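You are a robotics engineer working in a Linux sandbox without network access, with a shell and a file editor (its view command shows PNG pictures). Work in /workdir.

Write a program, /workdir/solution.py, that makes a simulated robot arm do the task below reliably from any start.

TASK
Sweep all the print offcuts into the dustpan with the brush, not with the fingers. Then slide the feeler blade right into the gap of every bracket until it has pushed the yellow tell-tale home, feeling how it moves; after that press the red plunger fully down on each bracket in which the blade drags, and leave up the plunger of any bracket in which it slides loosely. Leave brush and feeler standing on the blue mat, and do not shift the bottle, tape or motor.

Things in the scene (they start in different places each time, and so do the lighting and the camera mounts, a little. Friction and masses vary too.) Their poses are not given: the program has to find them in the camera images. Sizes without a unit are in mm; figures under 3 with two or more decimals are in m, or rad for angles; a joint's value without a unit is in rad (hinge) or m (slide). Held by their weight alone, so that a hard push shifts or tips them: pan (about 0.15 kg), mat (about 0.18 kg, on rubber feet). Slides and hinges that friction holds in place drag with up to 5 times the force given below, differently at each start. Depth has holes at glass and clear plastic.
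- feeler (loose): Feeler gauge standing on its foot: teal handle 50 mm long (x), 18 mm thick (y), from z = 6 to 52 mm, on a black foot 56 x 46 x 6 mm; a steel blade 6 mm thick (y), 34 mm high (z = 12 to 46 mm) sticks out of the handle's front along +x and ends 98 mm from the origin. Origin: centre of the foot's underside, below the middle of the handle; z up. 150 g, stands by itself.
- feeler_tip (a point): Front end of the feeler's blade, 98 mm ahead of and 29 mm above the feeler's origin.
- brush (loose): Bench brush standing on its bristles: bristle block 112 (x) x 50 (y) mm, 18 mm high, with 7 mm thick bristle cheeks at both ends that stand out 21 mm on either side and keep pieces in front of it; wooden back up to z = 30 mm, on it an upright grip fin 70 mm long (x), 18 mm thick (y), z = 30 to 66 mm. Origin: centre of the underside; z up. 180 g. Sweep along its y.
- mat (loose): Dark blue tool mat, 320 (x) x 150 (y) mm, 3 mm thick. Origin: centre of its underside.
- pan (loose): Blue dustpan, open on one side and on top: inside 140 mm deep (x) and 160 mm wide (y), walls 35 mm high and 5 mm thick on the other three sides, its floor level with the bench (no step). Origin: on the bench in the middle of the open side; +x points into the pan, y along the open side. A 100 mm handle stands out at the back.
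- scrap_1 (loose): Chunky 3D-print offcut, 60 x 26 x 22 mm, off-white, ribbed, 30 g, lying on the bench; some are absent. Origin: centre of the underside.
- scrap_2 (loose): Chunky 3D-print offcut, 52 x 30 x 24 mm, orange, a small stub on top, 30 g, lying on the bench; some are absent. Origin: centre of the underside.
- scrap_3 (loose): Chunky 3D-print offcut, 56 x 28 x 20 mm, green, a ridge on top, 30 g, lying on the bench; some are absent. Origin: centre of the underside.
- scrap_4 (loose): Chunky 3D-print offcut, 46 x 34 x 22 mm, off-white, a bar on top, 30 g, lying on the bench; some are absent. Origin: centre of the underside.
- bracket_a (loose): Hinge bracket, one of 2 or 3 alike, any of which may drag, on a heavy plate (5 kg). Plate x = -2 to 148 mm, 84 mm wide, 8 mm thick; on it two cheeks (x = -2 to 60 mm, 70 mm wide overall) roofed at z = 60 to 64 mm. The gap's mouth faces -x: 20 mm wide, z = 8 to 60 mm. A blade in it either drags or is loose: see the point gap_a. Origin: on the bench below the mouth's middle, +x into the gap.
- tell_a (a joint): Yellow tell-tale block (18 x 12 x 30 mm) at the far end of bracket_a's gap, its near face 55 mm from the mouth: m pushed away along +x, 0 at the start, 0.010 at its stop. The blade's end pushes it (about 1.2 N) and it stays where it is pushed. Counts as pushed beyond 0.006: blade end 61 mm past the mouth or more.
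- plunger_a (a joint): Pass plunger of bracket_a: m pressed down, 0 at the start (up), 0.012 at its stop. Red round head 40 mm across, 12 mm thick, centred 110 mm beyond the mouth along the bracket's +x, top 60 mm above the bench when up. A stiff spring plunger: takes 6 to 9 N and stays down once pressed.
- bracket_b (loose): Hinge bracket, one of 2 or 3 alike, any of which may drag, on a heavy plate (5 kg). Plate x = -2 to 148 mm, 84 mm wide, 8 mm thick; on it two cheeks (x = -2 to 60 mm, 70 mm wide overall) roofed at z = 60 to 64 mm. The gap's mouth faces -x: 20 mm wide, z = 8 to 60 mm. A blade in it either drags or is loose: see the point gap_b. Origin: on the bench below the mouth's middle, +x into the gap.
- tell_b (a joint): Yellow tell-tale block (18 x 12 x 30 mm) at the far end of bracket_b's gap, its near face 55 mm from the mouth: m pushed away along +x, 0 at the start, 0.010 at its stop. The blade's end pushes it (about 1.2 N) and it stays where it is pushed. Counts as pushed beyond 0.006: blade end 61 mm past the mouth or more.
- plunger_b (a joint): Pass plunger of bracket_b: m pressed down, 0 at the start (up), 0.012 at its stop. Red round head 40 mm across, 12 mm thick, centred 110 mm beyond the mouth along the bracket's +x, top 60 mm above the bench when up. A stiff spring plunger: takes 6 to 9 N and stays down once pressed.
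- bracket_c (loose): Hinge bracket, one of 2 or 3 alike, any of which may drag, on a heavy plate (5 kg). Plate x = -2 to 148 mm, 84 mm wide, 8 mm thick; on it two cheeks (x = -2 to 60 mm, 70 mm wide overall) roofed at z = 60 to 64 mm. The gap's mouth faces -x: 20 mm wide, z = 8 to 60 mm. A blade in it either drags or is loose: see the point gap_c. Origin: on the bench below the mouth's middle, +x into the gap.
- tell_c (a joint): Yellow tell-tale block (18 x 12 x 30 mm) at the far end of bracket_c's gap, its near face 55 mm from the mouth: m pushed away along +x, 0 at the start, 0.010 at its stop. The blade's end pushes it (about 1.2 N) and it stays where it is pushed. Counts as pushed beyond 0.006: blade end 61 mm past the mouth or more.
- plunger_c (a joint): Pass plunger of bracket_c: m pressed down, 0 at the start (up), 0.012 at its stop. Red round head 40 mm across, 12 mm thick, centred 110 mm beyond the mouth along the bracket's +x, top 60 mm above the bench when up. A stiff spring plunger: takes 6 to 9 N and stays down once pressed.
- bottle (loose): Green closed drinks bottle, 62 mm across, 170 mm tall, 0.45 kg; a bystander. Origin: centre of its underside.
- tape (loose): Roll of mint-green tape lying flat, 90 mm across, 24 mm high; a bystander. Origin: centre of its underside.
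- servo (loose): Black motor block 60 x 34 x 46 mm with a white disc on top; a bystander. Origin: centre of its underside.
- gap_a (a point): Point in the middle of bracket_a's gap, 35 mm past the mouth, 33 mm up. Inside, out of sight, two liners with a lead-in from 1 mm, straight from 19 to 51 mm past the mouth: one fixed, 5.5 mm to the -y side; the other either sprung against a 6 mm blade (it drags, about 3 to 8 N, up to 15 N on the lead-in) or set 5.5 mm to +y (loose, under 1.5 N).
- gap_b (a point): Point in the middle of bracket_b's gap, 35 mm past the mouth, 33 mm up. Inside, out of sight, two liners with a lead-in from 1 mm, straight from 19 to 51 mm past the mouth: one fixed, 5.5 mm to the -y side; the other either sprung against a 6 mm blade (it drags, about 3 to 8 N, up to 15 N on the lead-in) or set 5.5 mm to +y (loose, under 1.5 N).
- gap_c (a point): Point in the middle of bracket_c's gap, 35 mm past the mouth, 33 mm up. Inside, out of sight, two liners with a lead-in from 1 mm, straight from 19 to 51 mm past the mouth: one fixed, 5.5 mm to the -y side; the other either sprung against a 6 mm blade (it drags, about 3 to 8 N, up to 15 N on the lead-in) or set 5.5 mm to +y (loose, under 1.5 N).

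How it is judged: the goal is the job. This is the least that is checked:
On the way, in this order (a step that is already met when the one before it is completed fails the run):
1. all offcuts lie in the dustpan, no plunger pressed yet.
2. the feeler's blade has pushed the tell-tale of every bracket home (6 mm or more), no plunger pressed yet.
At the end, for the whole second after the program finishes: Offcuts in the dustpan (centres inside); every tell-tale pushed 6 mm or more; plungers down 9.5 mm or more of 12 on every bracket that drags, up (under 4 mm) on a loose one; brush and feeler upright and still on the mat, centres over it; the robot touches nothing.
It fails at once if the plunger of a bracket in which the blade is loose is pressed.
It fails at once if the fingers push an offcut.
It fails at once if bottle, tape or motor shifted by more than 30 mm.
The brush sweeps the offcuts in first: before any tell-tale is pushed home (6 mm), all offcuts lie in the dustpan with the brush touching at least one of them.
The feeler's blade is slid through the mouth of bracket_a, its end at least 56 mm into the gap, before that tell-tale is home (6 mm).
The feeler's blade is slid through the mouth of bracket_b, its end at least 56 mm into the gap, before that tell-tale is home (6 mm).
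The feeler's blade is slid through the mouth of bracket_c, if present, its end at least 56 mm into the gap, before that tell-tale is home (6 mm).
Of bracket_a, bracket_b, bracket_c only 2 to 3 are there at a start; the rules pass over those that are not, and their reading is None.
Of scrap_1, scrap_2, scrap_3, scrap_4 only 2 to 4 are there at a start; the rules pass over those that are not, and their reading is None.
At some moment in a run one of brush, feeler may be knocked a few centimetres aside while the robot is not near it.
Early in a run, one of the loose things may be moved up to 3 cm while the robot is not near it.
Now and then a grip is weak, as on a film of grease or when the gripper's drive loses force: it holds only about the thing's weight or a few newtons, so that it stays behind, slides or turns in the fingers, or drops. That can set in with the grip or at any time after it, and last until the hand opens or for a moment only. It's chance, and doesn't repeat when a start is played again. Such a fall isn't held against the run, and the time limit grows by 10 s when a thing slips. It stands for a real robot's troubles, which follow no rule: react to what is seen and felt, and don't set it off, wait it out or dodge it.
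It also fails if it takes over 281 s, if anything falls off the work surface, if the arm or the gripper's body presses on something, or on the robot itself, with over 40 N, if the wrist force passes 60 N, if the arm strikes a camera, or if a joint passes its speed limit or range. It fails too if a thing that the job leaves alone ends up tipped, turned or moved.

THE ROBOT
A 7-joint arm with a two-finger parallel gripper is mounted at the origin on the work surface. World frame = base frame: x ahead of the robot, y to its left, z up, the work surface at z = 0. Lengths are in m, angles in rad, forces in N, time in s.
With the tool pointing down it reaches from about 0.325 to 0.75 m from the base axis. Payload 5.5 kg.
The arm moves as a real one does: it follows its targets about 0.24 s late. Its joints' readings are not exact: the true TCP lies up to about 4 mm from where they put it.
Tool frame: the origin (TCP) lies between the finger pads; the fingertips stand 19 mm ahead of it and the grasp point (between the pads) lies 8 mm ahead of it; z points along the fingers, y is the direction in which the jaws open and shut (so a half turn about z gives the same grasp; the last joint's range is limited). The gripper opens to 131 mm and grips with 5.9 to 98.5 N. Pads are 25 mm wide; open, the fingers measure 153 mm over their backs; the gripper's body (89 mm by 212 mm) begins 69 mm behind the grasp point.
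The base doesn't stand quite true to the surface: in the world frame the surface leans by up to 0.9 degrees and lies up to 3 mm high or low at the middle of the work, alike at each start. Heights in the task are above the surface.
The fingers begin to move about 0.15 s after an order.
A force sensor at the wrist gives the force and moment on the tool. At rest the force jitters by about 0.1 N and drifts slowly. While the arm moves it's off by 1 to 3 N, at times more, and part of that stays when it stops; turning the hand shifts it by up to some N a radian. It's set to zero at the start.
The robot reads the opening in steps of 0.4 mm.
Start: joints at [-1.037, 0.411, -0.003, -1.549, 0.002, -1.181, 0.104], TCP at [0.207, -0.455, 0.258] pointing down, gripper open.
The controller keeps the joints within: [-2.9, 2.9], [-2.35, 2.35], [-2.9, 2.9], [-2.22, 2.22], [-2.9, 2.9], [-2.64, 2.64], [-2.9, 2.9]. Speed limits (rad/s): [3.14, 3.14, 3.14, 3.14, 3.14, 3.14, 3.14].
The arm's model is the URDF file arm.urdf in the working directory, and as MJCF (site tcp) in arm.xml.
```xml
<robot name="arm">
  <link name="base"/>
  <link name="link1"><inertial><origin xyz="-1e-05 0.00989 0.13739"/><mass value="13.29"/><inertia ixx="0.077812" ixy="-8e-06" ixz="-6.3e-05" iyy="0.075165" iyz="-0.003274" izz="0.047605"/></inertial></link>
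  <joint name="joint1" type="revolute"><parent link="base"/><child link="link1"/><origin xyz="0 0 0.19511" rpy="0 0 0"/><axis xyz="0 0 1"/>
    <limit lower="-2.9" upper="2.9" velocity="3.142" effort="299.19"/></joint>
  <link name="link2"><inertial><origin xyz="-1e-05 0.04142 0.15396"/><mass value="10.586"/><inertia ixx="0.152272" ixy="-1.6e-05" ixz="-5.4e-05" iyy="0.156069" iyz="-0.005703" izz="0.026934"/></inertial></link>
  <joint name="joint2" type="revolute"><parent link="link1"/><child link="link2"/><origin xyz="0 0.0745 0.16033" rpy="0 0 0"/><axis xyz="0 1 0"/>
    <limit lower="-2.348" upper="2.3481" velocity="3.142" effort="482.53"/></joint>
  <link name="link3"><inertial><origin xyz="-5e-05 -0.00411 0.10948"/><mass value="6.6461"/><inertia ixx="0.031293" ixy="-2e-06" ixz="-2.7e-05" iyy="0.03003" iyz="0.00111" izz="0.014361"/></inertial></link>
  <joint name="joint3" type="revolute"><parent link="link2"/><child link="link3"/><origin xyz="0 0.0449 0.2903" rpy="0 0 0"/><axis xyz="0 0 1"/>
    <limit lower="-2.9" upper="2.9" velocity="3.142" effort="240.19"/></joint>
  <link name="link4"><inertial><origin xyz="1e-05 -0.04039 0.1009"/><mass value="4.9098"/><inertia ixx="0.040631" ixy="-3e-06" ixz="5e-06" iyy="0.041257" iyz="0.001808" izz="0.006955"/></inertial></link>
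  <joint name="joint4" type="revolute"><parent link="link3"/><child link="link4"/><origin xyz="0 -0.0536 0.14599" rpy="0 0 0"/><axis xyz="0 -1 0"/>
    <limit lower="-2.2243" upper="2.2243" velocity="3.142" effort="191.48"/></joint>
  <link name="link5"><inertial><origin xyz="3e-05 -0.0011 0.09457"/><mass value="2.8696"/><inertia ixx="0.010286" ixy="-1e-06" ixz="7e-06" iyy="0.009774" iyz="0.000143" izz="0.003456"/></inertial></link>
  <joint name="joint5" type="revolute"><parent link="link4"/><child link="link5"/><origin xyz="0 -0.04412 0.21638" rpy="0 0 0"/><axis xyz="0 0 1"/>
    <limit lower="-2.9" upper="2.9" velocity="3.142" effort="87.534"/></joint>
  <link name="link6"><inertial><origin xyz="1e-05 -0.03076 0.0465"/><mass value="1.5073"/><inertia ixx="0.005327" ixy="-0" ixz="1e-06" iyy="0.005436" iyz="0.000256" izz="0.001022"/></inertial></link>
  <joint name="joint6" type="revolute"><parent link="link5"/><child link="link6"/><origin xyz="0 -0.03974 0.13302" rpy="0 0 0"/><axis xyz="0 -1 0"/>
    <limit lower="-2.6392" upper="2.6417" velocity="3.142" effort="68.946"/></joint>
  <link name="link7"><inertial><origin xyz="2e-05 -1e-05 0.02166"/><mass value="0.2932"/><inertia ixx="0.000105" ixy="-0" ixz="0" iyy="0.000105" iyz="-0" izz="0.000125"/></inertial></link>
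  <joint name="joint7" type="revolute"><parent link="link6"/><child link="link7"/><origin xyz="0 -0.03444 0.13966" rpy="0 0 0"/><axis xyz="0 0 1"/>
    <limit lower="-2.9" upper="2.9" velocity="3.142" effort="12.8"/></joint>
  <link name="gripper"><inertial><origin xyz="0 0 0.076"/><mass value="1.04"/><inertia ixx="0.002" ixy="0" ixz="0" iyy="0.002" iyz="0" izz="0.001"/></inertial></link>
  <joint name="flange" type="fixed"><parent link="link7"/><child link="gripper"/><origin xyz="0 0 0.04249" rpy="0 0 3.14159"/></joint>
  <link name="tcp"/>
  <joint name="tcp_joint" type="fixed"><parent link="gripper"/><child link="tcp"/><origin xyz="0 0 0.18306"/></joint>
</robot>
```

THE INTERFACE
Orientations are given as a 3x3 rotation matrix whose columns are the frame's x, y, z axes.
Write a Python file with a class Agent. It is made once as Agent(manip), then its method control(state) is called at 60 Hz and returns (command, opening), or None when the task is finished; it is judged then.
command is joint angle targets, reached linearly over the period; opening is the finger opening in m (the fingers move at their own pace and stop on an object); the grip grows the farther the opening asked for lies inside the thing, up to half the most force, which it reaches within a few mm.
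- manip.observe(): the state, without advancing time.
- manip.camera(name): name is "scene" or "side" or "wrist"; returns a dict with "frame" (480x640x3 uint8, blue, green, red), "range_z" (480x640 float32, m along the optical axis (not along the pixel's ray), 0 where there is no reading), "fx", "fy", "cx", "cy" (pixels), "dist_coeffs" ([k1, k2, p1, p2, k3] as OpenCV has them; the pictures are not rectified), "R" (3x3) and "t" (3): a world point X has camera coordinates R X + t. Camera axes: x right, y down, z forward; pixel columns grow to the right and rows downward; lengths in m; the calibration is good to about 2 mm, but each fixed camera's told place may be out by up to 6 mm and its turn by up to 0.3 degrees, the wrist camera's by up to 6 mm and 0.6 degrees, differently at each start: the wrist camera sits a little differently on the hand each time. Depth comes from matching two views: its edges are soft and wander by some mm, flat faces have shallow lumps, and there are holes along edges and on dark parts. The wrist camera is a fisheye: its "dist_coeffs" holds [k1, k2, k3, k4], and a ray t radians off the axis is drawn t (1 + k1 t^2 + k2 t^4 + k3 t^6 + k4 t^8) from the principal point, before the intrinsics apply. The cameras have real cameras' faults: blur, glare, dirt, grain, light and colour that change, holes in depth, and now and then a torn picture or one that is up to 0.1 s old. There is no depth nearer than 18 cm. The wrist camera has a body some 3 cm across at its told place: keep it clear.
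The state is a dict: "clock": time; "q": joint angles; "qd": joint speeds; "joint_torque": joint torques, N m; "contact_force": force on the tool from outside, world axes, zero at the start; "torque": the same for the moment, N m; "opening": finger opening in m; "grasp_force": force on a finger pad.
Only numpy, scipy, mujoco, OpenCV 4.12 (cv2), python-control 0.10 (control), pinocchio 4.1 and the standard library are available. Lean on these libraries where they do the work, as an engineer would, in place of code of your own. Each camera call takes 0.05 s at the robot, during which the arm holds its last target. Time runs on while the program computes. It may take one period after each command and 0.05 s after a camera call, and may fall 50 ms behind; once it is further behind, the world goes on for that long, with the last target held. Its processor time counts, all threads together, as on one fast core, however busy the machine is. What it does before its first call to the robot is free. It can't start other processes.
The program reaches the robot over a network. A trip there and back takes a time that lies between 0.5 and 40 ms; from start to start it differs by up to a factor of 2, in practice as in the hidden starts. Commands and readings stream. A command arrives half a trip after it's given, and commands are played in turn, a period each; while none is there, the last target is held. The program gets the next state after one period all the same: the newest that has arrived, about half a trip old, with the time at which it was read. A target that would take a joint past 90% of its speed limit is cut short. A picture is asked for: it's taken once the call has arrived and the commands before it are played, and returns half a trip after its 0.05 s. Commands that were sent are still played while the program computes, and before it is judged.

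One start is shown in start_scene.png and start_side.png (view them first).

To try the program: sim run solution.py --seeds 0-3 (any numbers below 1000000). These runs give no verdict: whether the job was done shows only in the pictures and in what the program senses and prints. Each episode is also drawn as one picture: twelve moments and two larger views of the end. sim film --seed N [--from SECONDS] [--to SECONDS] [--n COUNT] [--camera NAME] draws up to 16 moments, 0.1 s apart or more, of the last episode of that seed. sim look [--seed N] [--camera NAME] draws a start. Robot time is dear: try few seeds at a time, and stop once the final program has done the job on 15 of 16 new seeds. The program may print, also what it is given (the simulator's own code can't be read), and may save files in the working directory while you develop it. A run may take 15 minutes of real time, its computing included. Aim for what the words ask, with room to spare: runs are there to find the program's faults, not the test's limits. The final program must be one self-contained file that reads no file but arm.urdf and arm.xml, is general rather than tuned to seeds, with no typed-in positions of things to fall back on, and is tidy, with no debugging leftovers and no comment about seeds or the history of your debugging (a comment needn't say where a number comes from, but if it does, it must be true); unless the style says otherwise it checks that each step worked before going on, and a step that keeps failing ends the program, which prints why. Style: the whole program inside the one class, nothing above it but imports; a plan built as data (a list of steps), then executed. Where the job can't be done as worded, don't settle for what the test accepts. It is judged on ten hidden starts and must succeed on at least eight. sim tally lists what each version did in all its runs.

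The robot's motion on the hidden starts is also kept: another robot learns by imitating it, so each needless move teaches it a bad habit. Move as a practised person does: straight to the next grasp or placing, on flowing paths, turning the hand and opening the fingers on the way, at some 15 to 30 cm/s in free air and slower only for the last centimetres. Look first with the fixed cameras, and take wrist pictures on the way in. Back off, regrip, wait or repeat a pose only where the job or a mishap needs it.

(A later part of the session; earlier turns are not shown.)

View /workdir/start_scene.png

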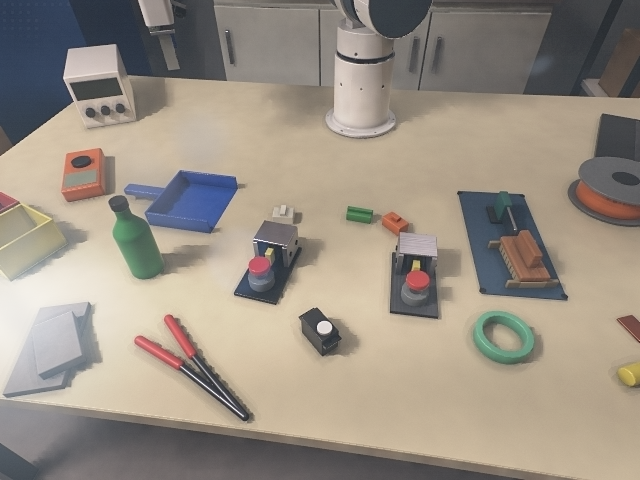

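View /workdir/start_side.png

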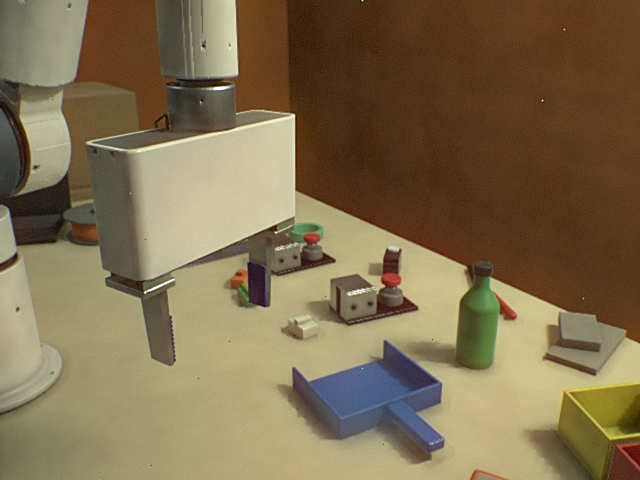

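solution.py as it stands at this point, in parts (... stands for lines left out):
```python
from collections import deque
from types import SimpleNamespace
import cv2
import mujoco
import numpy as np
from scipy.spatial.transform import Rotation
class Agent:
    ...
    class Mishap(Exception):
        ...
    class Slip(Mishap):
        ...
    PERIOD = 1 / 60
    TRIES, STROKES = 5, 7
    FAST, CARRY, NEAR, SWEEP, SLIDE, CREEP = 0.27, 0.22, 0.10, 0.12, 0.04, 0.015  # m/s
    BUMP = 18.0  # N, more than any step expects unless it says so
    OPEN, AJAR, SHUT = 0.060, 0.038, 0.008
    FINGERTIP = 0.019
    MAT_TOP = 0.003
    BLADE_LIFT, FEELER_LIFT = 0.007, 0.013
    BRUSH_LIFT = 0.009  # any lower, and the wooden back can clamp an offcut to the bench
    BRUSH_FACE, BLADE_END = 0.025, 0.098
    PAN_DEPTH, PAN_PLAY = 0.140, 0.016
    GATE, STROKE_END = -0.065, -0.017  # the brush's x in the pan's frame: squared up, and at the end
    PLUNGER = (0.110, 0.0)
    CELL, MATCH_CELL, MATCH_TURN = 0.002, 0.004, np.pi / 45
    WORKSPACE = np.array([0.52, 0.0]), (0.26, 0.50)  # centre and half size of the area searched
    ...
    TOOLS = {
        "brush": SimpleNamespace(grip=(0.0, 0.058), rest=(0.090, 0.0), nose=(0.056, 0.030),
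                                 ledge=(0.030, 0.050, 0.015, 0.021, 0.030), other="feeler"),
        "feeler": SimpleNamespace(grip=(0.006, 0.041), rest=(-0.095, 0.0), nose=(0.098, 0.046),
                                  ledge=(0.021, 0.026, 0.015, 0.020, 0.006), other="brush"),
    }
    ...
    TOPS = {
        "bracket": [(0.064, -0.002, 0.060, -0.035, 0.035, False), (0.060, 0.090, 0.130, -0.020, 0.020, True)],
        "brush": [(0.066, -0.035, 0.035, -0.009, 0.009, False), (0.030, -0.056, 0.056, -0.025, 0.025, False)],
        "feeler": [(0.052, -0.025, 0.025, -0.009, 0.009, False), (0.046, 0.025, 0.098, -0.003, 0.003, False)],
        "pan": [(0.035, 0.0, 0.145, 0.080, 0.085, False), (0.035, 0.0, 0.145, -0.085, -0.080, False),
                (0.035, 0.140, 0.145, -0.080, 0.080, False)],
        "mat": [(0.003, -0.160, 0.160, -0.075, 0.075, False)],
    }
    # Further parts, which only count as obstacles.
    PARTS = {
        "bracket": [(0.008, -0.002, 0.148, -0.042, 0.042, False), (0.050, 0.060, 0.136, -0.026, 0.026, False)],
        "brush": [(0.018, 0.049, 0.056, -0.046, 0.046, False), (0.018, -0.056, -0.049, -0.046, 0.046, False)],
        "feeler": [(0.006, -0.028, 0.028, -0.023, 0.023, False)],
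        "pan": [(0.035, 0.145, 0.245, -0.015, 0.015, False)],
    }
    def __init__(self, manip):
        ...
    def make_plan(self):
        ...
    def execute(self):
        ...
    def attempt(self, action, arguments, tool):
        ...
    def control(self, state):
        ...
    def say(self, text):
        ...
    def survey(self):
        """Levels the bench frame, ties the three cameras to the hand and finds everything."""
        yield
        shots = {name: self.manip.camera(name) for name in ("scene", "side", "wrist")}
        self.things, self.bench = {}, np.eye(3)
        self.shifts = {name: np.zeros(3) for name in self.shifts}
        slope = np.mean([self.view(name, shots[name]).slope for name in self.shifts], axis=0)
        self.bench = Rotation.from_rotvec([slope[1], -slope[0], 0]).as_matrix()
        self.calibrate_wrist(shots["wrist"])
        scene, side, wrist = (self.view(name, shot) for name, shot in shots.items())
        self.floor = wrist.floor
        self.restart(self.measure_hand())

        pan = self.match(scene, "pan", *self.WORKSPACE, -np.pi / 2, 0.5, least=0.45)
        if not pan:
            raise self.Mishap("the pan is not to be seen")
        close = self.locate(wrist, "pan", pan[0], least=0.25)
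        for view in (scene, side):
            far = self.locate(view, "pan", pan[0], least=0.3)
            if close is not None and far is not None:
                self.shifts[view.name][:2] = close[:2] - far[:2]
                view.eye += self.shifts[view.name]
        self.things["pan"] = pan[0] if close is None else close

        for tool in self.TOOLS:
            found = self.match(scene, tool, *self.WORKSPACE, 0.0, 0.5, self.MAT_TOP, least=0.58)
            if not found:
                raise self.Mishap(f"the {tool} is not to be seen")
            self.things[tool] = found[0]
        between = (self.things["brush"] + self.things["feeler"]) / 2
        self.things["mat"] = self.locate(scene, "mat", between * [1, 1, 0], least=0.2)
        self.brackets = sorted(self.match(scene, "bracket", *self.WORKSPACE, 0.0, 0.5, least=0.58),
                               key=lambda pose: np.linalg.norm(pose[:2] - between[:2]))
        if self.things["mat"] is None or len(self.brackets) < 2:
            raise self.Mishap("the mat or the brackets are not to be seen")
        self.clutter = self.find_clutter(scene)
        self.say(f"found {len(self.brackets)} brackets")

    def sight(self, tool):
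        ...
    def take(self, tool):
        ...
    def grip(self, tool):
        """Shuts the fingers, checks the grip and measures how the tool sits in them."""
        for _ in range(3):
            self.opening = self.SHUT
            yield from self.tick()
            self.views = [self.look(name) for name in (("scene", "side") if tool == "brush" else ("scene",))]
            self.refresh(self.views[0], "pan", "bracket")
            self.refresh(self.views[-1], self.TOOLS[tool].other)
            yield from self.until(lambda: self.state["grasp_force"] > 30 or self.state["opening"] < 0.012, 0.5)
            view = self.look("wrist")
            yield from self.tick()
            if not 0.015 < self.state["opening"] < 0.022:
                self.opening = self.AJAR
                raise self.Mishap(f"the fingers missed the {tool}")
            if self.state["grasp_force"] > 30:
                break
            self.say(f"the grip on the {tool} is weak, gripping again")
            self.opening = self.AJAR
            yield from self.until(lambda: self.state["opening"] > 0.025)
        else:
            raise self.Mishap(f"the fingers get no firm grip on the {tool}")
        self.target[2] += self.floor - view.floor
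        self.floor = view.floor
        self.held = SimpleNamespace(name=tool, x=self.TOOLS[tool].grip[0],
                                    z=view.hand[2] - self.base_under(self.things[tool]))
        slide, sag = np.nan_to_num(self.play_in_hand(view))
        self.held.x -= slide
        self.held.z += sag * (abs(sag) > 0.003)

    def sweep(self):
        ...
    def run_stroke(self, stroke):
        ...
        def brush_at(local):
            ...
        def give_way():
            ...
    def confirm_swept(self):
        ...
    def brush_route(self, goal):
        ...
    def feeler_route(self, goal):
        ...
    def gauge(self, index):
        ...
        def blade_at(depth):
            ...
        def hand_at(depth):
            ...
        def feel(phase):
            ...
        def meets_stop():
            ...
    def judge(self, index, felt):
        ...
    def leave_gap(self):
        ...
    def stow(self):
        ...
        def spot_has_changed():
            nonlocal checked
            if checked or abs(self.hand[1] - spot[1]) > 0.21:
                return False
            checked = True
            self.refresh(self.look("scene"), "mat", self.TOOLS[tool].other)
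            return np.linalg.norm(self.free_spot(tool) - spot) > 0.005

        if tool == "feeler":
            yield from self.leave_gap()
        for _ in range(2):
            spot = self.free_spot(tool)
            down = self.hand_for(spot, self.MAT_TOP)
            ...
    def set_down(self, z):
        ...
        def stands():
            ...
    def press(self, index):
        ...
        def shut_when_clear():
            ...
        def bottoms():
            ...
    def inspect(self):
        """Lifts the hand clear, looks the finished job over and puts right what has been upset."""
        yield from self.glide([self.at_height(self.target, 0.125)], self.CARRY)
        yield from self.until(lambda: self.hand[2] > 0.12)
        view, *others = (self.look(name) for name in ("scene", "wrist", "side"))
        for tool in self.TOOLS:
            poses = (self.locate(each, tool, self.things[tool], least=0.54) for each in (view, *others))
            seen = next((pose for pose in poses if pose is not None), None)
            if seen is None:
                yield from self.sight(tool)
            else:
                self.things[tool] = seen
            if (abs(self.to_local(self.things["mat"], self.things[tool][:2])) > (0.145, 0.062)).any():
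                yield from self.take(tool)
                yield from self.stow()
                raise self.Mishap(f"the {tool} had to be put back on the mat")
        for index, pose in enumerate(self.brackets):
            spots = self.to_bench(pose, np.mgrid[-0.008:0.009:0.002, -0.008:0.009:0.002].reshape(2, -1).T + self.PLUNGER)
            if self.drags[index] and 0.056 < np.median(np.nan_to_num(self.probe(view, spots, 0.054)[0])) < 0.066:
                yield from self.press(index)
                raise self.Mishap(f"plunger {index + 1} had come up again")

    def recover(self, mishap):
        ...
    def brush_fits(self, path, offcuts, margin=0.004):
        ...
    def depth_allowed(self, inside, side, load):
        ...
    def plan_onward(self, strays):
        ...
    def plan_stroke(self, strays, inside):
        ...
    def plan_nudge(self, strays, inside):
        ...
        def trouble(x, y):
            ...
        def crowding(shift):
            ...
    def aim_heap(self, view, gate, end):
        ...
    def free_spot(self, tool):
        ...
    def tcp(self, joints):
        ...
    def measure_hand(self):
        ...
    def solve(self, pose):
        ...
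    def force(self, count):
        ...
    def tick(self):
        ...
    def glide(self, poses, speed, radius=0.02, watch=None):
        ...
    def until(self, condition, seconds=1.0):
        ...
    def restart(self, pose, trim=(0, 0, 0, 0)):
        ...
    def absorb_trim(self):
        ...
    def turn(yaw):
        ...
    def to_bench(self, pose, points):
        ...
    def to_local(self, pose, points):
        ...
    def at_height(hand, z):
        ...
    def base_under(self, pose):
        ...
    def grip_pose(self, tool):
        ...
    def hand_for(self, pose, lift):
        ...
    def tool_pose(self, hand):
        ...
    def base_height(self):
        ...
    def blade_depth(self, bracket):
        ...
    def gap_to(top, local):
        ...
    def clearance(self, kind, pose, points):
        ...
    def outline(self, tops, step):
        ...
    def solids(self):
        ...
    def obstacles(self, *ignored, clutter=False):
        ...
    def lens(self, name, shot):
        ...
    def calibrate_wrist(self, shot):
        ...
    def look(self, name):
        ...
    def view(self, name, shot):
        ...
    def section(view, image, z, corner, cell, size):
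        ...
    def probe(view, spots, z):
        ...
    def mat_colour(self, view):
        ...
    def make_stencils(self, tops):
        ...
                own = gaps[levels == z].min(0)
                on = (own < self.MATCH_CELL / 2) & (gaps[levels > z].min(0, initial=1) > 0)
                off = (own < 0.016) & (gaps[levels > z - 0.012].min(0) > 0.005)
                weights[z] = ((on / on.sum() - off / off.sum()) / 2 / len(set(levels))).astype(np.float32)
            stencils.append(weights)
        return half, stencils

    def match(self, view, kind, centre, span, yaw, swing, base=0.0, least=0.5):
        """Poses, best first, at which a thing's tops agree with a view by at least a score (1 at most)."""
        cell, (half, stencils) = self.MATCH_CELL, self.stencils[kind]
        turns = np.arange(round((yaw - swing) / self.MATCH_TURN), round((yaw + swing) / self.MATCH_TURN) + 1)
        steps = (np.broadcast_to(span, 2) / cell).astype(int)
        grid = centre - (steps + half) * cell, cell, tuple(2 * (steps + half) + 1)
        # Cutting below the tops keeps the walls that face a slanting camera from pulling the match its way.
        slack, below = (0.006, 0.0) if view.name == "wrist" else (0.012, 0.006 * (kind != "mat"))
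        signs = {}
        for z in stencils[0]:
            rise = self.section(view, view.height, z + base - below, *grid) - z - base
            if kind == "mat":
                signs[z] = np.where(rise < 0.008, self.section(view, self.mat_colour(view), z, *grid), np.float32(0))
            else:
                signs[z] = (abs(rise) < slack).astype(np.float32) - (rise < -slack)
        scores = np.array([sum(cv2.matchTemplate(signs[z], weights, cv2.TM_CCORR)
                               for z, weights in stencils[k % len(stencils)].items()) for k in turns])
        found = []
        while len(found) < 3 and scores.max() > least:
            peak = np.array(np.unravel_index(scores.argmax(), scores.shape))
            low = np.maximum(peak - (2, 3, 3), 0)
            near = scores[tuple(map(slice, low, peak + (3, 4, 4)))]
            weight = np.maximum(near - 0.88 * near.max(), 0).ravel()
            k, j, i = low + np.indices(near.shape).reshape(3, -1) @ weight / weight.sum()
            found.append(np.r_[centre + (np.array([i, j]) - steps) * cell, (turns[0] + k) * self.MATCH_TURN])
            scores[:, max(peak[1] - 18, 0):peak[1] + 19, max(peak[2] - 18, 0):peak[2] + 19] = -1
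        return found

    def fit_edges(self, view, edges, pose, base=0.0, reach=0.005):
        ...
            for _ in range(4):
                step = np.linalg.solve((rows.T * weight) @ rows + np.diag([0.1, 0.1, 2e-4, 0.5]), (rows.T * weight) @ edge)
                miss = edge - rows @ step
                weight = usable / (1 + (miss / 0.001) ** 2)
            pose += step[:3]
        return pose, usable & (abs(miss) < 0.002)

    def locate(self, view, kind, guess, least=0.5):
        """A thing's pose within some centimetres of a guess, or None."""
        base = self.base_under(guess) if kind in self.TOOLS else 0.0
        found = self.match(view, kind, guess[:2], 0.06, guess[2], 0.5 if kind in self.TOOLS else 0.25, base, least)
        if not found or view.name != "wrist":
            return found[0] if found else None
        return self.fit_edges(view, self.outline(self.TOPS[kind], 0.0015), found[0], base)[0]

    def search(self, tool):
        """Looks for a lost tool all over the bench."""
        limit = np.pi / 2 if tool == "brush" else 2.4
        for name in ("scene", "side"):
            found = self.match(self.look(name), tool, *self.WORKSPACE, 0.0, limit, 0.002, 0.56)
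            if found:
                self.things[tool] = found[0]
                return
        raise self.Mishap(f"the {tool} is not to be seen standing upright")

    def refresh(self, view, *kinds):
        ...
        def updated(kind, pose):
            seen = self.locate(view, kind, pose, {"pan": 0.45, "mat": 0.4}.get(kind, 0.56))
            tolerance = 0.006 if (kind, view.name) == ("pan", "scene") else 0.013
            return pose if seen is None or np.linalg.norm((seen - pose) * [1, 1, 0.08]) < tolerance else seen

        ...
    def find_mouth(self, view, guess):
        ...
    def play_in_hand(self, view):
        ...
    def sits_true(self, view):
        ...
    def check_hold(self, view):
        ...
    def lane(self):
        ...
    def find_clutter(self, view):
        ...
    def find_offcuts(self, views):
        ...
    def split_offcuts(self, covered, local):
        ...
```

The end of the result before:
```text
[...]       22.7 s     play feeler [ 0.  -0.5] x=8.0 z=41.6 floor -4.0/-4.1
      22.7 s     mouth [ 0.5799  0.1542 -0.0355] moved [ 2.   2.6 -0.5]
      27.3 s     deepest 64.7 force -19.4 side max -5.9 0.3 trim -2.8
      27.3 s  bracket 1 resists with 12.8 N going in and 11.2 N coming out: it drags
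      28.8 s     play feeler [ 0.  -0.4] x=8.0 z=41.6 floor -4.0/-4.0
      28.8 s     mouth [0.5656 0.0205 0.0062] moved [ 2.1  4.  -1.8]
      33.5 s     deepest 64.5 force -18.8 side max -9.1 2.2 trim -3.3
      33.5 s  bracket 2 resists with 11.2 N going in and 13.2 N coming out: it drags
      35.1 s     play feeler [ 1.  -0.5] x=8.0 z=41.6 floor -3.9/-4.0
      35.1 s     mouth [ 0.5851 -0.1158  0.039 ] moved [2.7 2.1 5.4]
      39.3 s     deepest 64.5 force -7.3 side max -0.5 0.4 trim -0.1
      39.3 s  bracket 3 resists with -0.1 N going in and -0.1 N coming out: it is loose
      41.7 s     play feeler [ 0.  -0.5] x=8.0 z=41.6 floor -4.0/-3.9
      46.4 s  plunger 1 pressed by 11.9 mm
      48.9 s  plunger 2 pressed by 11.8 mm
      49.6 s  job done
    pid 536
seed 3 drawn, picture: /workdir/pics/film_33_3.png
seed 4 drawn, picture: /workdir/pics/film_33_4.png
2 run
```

```bash
cd /workdir; python3 - <<'E'
exec(open('ed.py').read())
rep('''    def locate(self, view, kind, guess, least=0.5):
        """A thing's pose within some centimetres of a guess, or None."""
''','''    def locate(self, view, kind, guess, least=None):
        """A thing's pose within some centimetres of a guess, or None."""
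        least = least or (self.LEAST_SCORE[kind] if view.name == "scene" else 0.5)
''')
rep("    # Further parts,",'''    # How well these tops have to match in the scene camera's view.
    LEAST_SCORE = {"bracket": 0.54, "brush": 0.58, "feeler": 0.62, "pan": 0.45, "mat": 0.45}
    # Further parts,''')
rep('''self.locate(view, kind, pose, {"pan": 0.45, "mat": 0.4}.get(kind, 0.56))''','self.locate(view, kind, pose)')
rep("self.things[tool], least=0.54)","self.things[tool])")
rep("yaw, swing, base=0.0, least=0.5):","yaw, swing, base=0.0, least=None):")
rep("scores.max() > least:","scores.max() > (least or self.LEAST_SCORE[kind]):")
rep("0.5, least=0.45)","0.5)");rep("self.MAT_TOP, least=0.58)","self.MAT_TOP)");rep("0.0, 0.5, least=0.58)","0.0, 0.5)");rep("0.002, 0.56)","0.002)")
save()
t=open('dev_tail.py').read().replace("least=.5)","least=None)");open('dev_tail.py','w').write(t)
E
cat > inj_tail.py <<'E'

_B2=Agent
class Agent(_B2):
    def __init__(s,m): super().__init__(m); s._f=list(FAULTS); s._on=None; s._step=''
    def attempt(s,a,args,t):
        s._step=a+''.join(map(str,args)); return (yield from super().attempt(a,args,t))
    def control(s,st):
        if s._on and s._on[2] and s.held and st['clock']<s._on[0]+.45: st=dict(st,grasp_force=49.)
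        r=super().control(st)
        if r is None: return r
        if s._f and s.held and not (s._on and st['clock']<s._on[0]+.5) and eval(s._f[0][0],{'s':s,'np':np}):
            c,dur,op,hide=s._f.pop(0); s._on=(st['clock']+dur,op,hide); s.say(f'>>> INJECT {c} {dur}')
        if s._on and st['clock']<s._on[0] and s.held: return r[0],s._on[1]
        return r
E
cat > inj.sh <<'E'
#!/bin/bash
(cat solution.py dev_tail.py; echo "FAULTS=$2"; cat inj_tail.py) > inj_$1.py
sim run inj_$1.py --seeds $1 > o$1.txt 2>&1
p=$(grep -o 'pid [0-9]*' o$1.txt | cut -c5-); [ -n "$p" ] && mv d/run_$p.pkl d/r$1.pkl
grep -v "locate s\|offcuts \[\|aim \[" o$1.txt
E
chmod +x inj.sh
./inj.sh 7 '[("s._step==\"sweep\" and s.hand[2]>.14 and s.hand[1]<.29",.3,.022,0),("s._step==\"gauge0\" and s.blade_depth(s.brackets[0])>.025 and abs(s.hand[1]-s.brackets[0][1])<.02",.5,.0185,0),("s._step==\"gauge1\" and s.blade_depth(s.brackets[1])>.062",1.2,.0185,1)]'
./inj.sh 4 '[("s._step==\"stow\" and s.hand[1]>0",.07,.0185,1),("s._step==\"gauge0\" and s.hand[2]>.053",.15,.0185,1),("s._step==\"gauge1\" and s.blade_depth(s.brackets[1])>.015 and abs(s.hand[1]-s.brackets[1][1])<.02",.4,.0185,1)]'
```

```text
seed 7: ran (79.64 s, 0.34 s of it while the program computed)
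  peaks (forces smoothed over 0.04 s; joint_speed as a share of its limit): {'wrist_N': 38.69, 'joint_speed': 0.29}
  printed:
       0.0 s  found 3 brackets
       4.2 s     locate wrist brush [-4.9  7.  30.5]
       5.7 s     play brush [ 0.5 -0.3] x=0.0 z=58.5 floor -4.7/-4.7
       5.7 s     stroke [[-0.472, 0.028, -0.05], [-0.065, 0.008, -0.013], [-0.02, 0.008, 0.0]]
       6.0 s  sweep: the grip on the brush went weak
       7.0 s     locate wrist brush [-4.7 -0.5  3.7]
       8.5 s     play brush [ 1.  -0.3] x=0.0 z=58.3 floor -4.7/-4.7
       8.5 s     stroke [[-0.472, 0.028, -0.05], [-0.065, 0.008, -0.013], [-0.02, 0.008, 0.0]]
       9.7 s  >>> INJECT s._step=="sweep" and s.hand[2]>.14 and s.hand[1]<.29 0.3
       9.8 s     play brush [ 1.  -0.6] x=-1.0 z=58.3 floor -4.7/-4.7
       9.9 s  sweep: the grip on the brush went weak
      10.2 s  sweep: the brush slipped out of the fingers
      10.8 s     locate wrist brush [  4.2  30.8 -20.9]
      11.6 s     locate wrist brush [ 1.8 -0.9 13.2]
      13.0 s     play brush [ 0.5 -2.2] x=0.0 z=58.8 floor -4.8/-4.8
      13.0 s     stroke [[-0.515, 0.044, -0.054], [-0.065, 0.016, -0.014], [-0.017, 0.016, 0.0]]
      22.1 s     play brush [ 0.5 -2.4] x=-0.5 z=58.8 floor -4.7/-4.8
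      23.5 s  the offcuts are in the pan
      24.9 s     locate wrist feeler [  0.2   5.7 -19.5]
      26.6 s     play feeler [-1.5 -0.2] x=6.0 z=41.5 floor -5.0/-5.0
      28.8 s     play feeler [ 0.  -0.2] x=7.5 z=41.5 floor -4.8/-5.0
      28.8 s     mouth [ 0.578   0.1518 -0.0535] moved [ 1.3  6.1 20.9]
      30.4 s  >>> INJECT s._step=="gauge0" and s.blade_depth(s.brackets[0])>.025 and abs(s.hand[1]-s.brackets[0][1])<.02 0.5
      30.6 s  gauge: the grip on the feeler went weak
      32.2 s     locate wrist feeler [-20.3   1.4  -2.5]
      34.0 s     play feeler [ nan -1.2] x=6.0 z=41.3 floor -4.7/-4.7
      35.7 s     play feeler [ 0.5 -1.2] x=6.0 z=41.3 floor -4.7/-4.7
      35.7 s     mouth [ 0.5782  0.1517 -0.0496] moved [ 0.1 -0.2  3.9]
      40.2 s     deepest 65.2 force -18.1 side max -6.0 0.6 trim -2.9
      40.2 s  bracket 1 resists with 10.1 N going in and 10.3 N coming out: it drags
      42.0 s     play feeler [ 0.  -1.3] x=6.0 z=41.3 floor -4.7/-4.7
      42.0 s     mouth [0.5598 0.0108 0.1542] moved [  2.8   7.9 -10. ]
      45.2 s  >>> INJECT s._step=="gauge1" and s.blade_depth(s.brackets[1])>.062 1.2
      46.9 s  gauge: the blade stopped 74 mm into the gap
      48.1 s     play feeler [nan 4.1] x=6.0 z=41.3 floor -4.7/-4.7
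      48.1 s  gauge: the feeler has shifted in the fingers
      49.8 s     locate wrist feeler [32.3  5.3 -8.7]
      50.5 s     locate wrist feeler [ 0.1 -0.3 -4.3]
      52.1 s     play feeler [nan 0.2] x=6.0 z=41.3 floor -4.6/-4.6
      53.6 s     play feeler [-1.5  0.1] x=6.0 z=41.3 floor -4.7/-4.6
      53.6 s     mouth [0.56   0.0108 0.1629] moved [ 0.2 -0.   8.7]
      58.0 s     deepest 65.0 force -13.8 side max -7.5 1.0 trim -5.0
      58.0 s  bracket 2 resists with 7.0 N going in and 11.5 N coming out: it drags
      59.7 s     play feeler [-1.5  0.2] x=6.0 z=41.3 floor -4.5/-4.7
      59.7 s     mouth [ 0.5866 -0.1196  0.025 ] moved [ 4.4  7.1 -9.6]
      64.5 s     deepest 66.2 force -14.4 side max -7.5 0.2 trim -6.2
      64.5 s  bracket 3 resists with 9.4 N going in and 11.0 N coming out: it drags
      67.1 s     play feeler [-1.   0.2] x=6.0 z=41.3 floor -5.0/-4.5
      72.0 s  plunger 1 pressed by 11.9 mm
      74.5 s  plunger 2 pressed by 11.7 mm
      77.2 s  plunger 3 pressed by 11.9 mm
      77.8 s  job done
    pid 4808
seed 7 drawn, picture: /workdir/pics/film_34_7.png
1 run
seed 4: stopped at 25.66 s: the force at the wrist passed 60 N (25.66 s, 0.19 s of it while the program computed)
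  peaks (forces smoothed over 0.04 s; joint_speed as a share of its limit): {'wrist_N': 61.78, 'joint_speed': 0.29}
  printed:
       0.0 s  found 3 brackets
       4.4 s     locate wrist brush [-2.8  1.9  3. ]
       5.9 s     play brush [ 1.  -0.3] x=0.0 z=57.2 floor -3.5/-3.5
       5.9 s     stroke [[-0.403, -0.016, 0.025], [-0.065, -0.008, 0.006], [-0.017, -0.008, 0.0]]
       7.5 s     play brush [ 0.  -0.6] x=-1.0 z=57.2 floor -3.7/-3.5
      14.2 s  >>> INJECT s._step=="stow" and s.hand[1]>0 0.07
      14.6 s  stow: the brush slipped out of the fingers
      15.3 s     locate wrist brush [  0.8 -22.4  56. ]
      17.0 s     play brush [1.5 0.1] x=0.0 z=58.6 floor -3.9/-3.9
      19.1 s     play brush [-0.5  0.3] x=-1.5 z=58.6 floor -3.5/-3.9
      20.6 s  the offcuts are in the pan
      22.0 s     locate wrist feeler [4.3 1.4 4.5]
      23.8 s     play feeler [-2.  -0.3] x=6.0 z=41.2 floor -4.1/-4.1
      24.4 s  >>> INJECT s._step=="gauge0" and s.hand[2]>.053 0.15
      25.6 s  gauge: the hand met resistance
      25.6 s  gauge: the hand met resistance
    DEV FORCE STOP
    pid 7875
seed 4 drawn, picture: /workdir/pics/film_35_4.png
1 run
```

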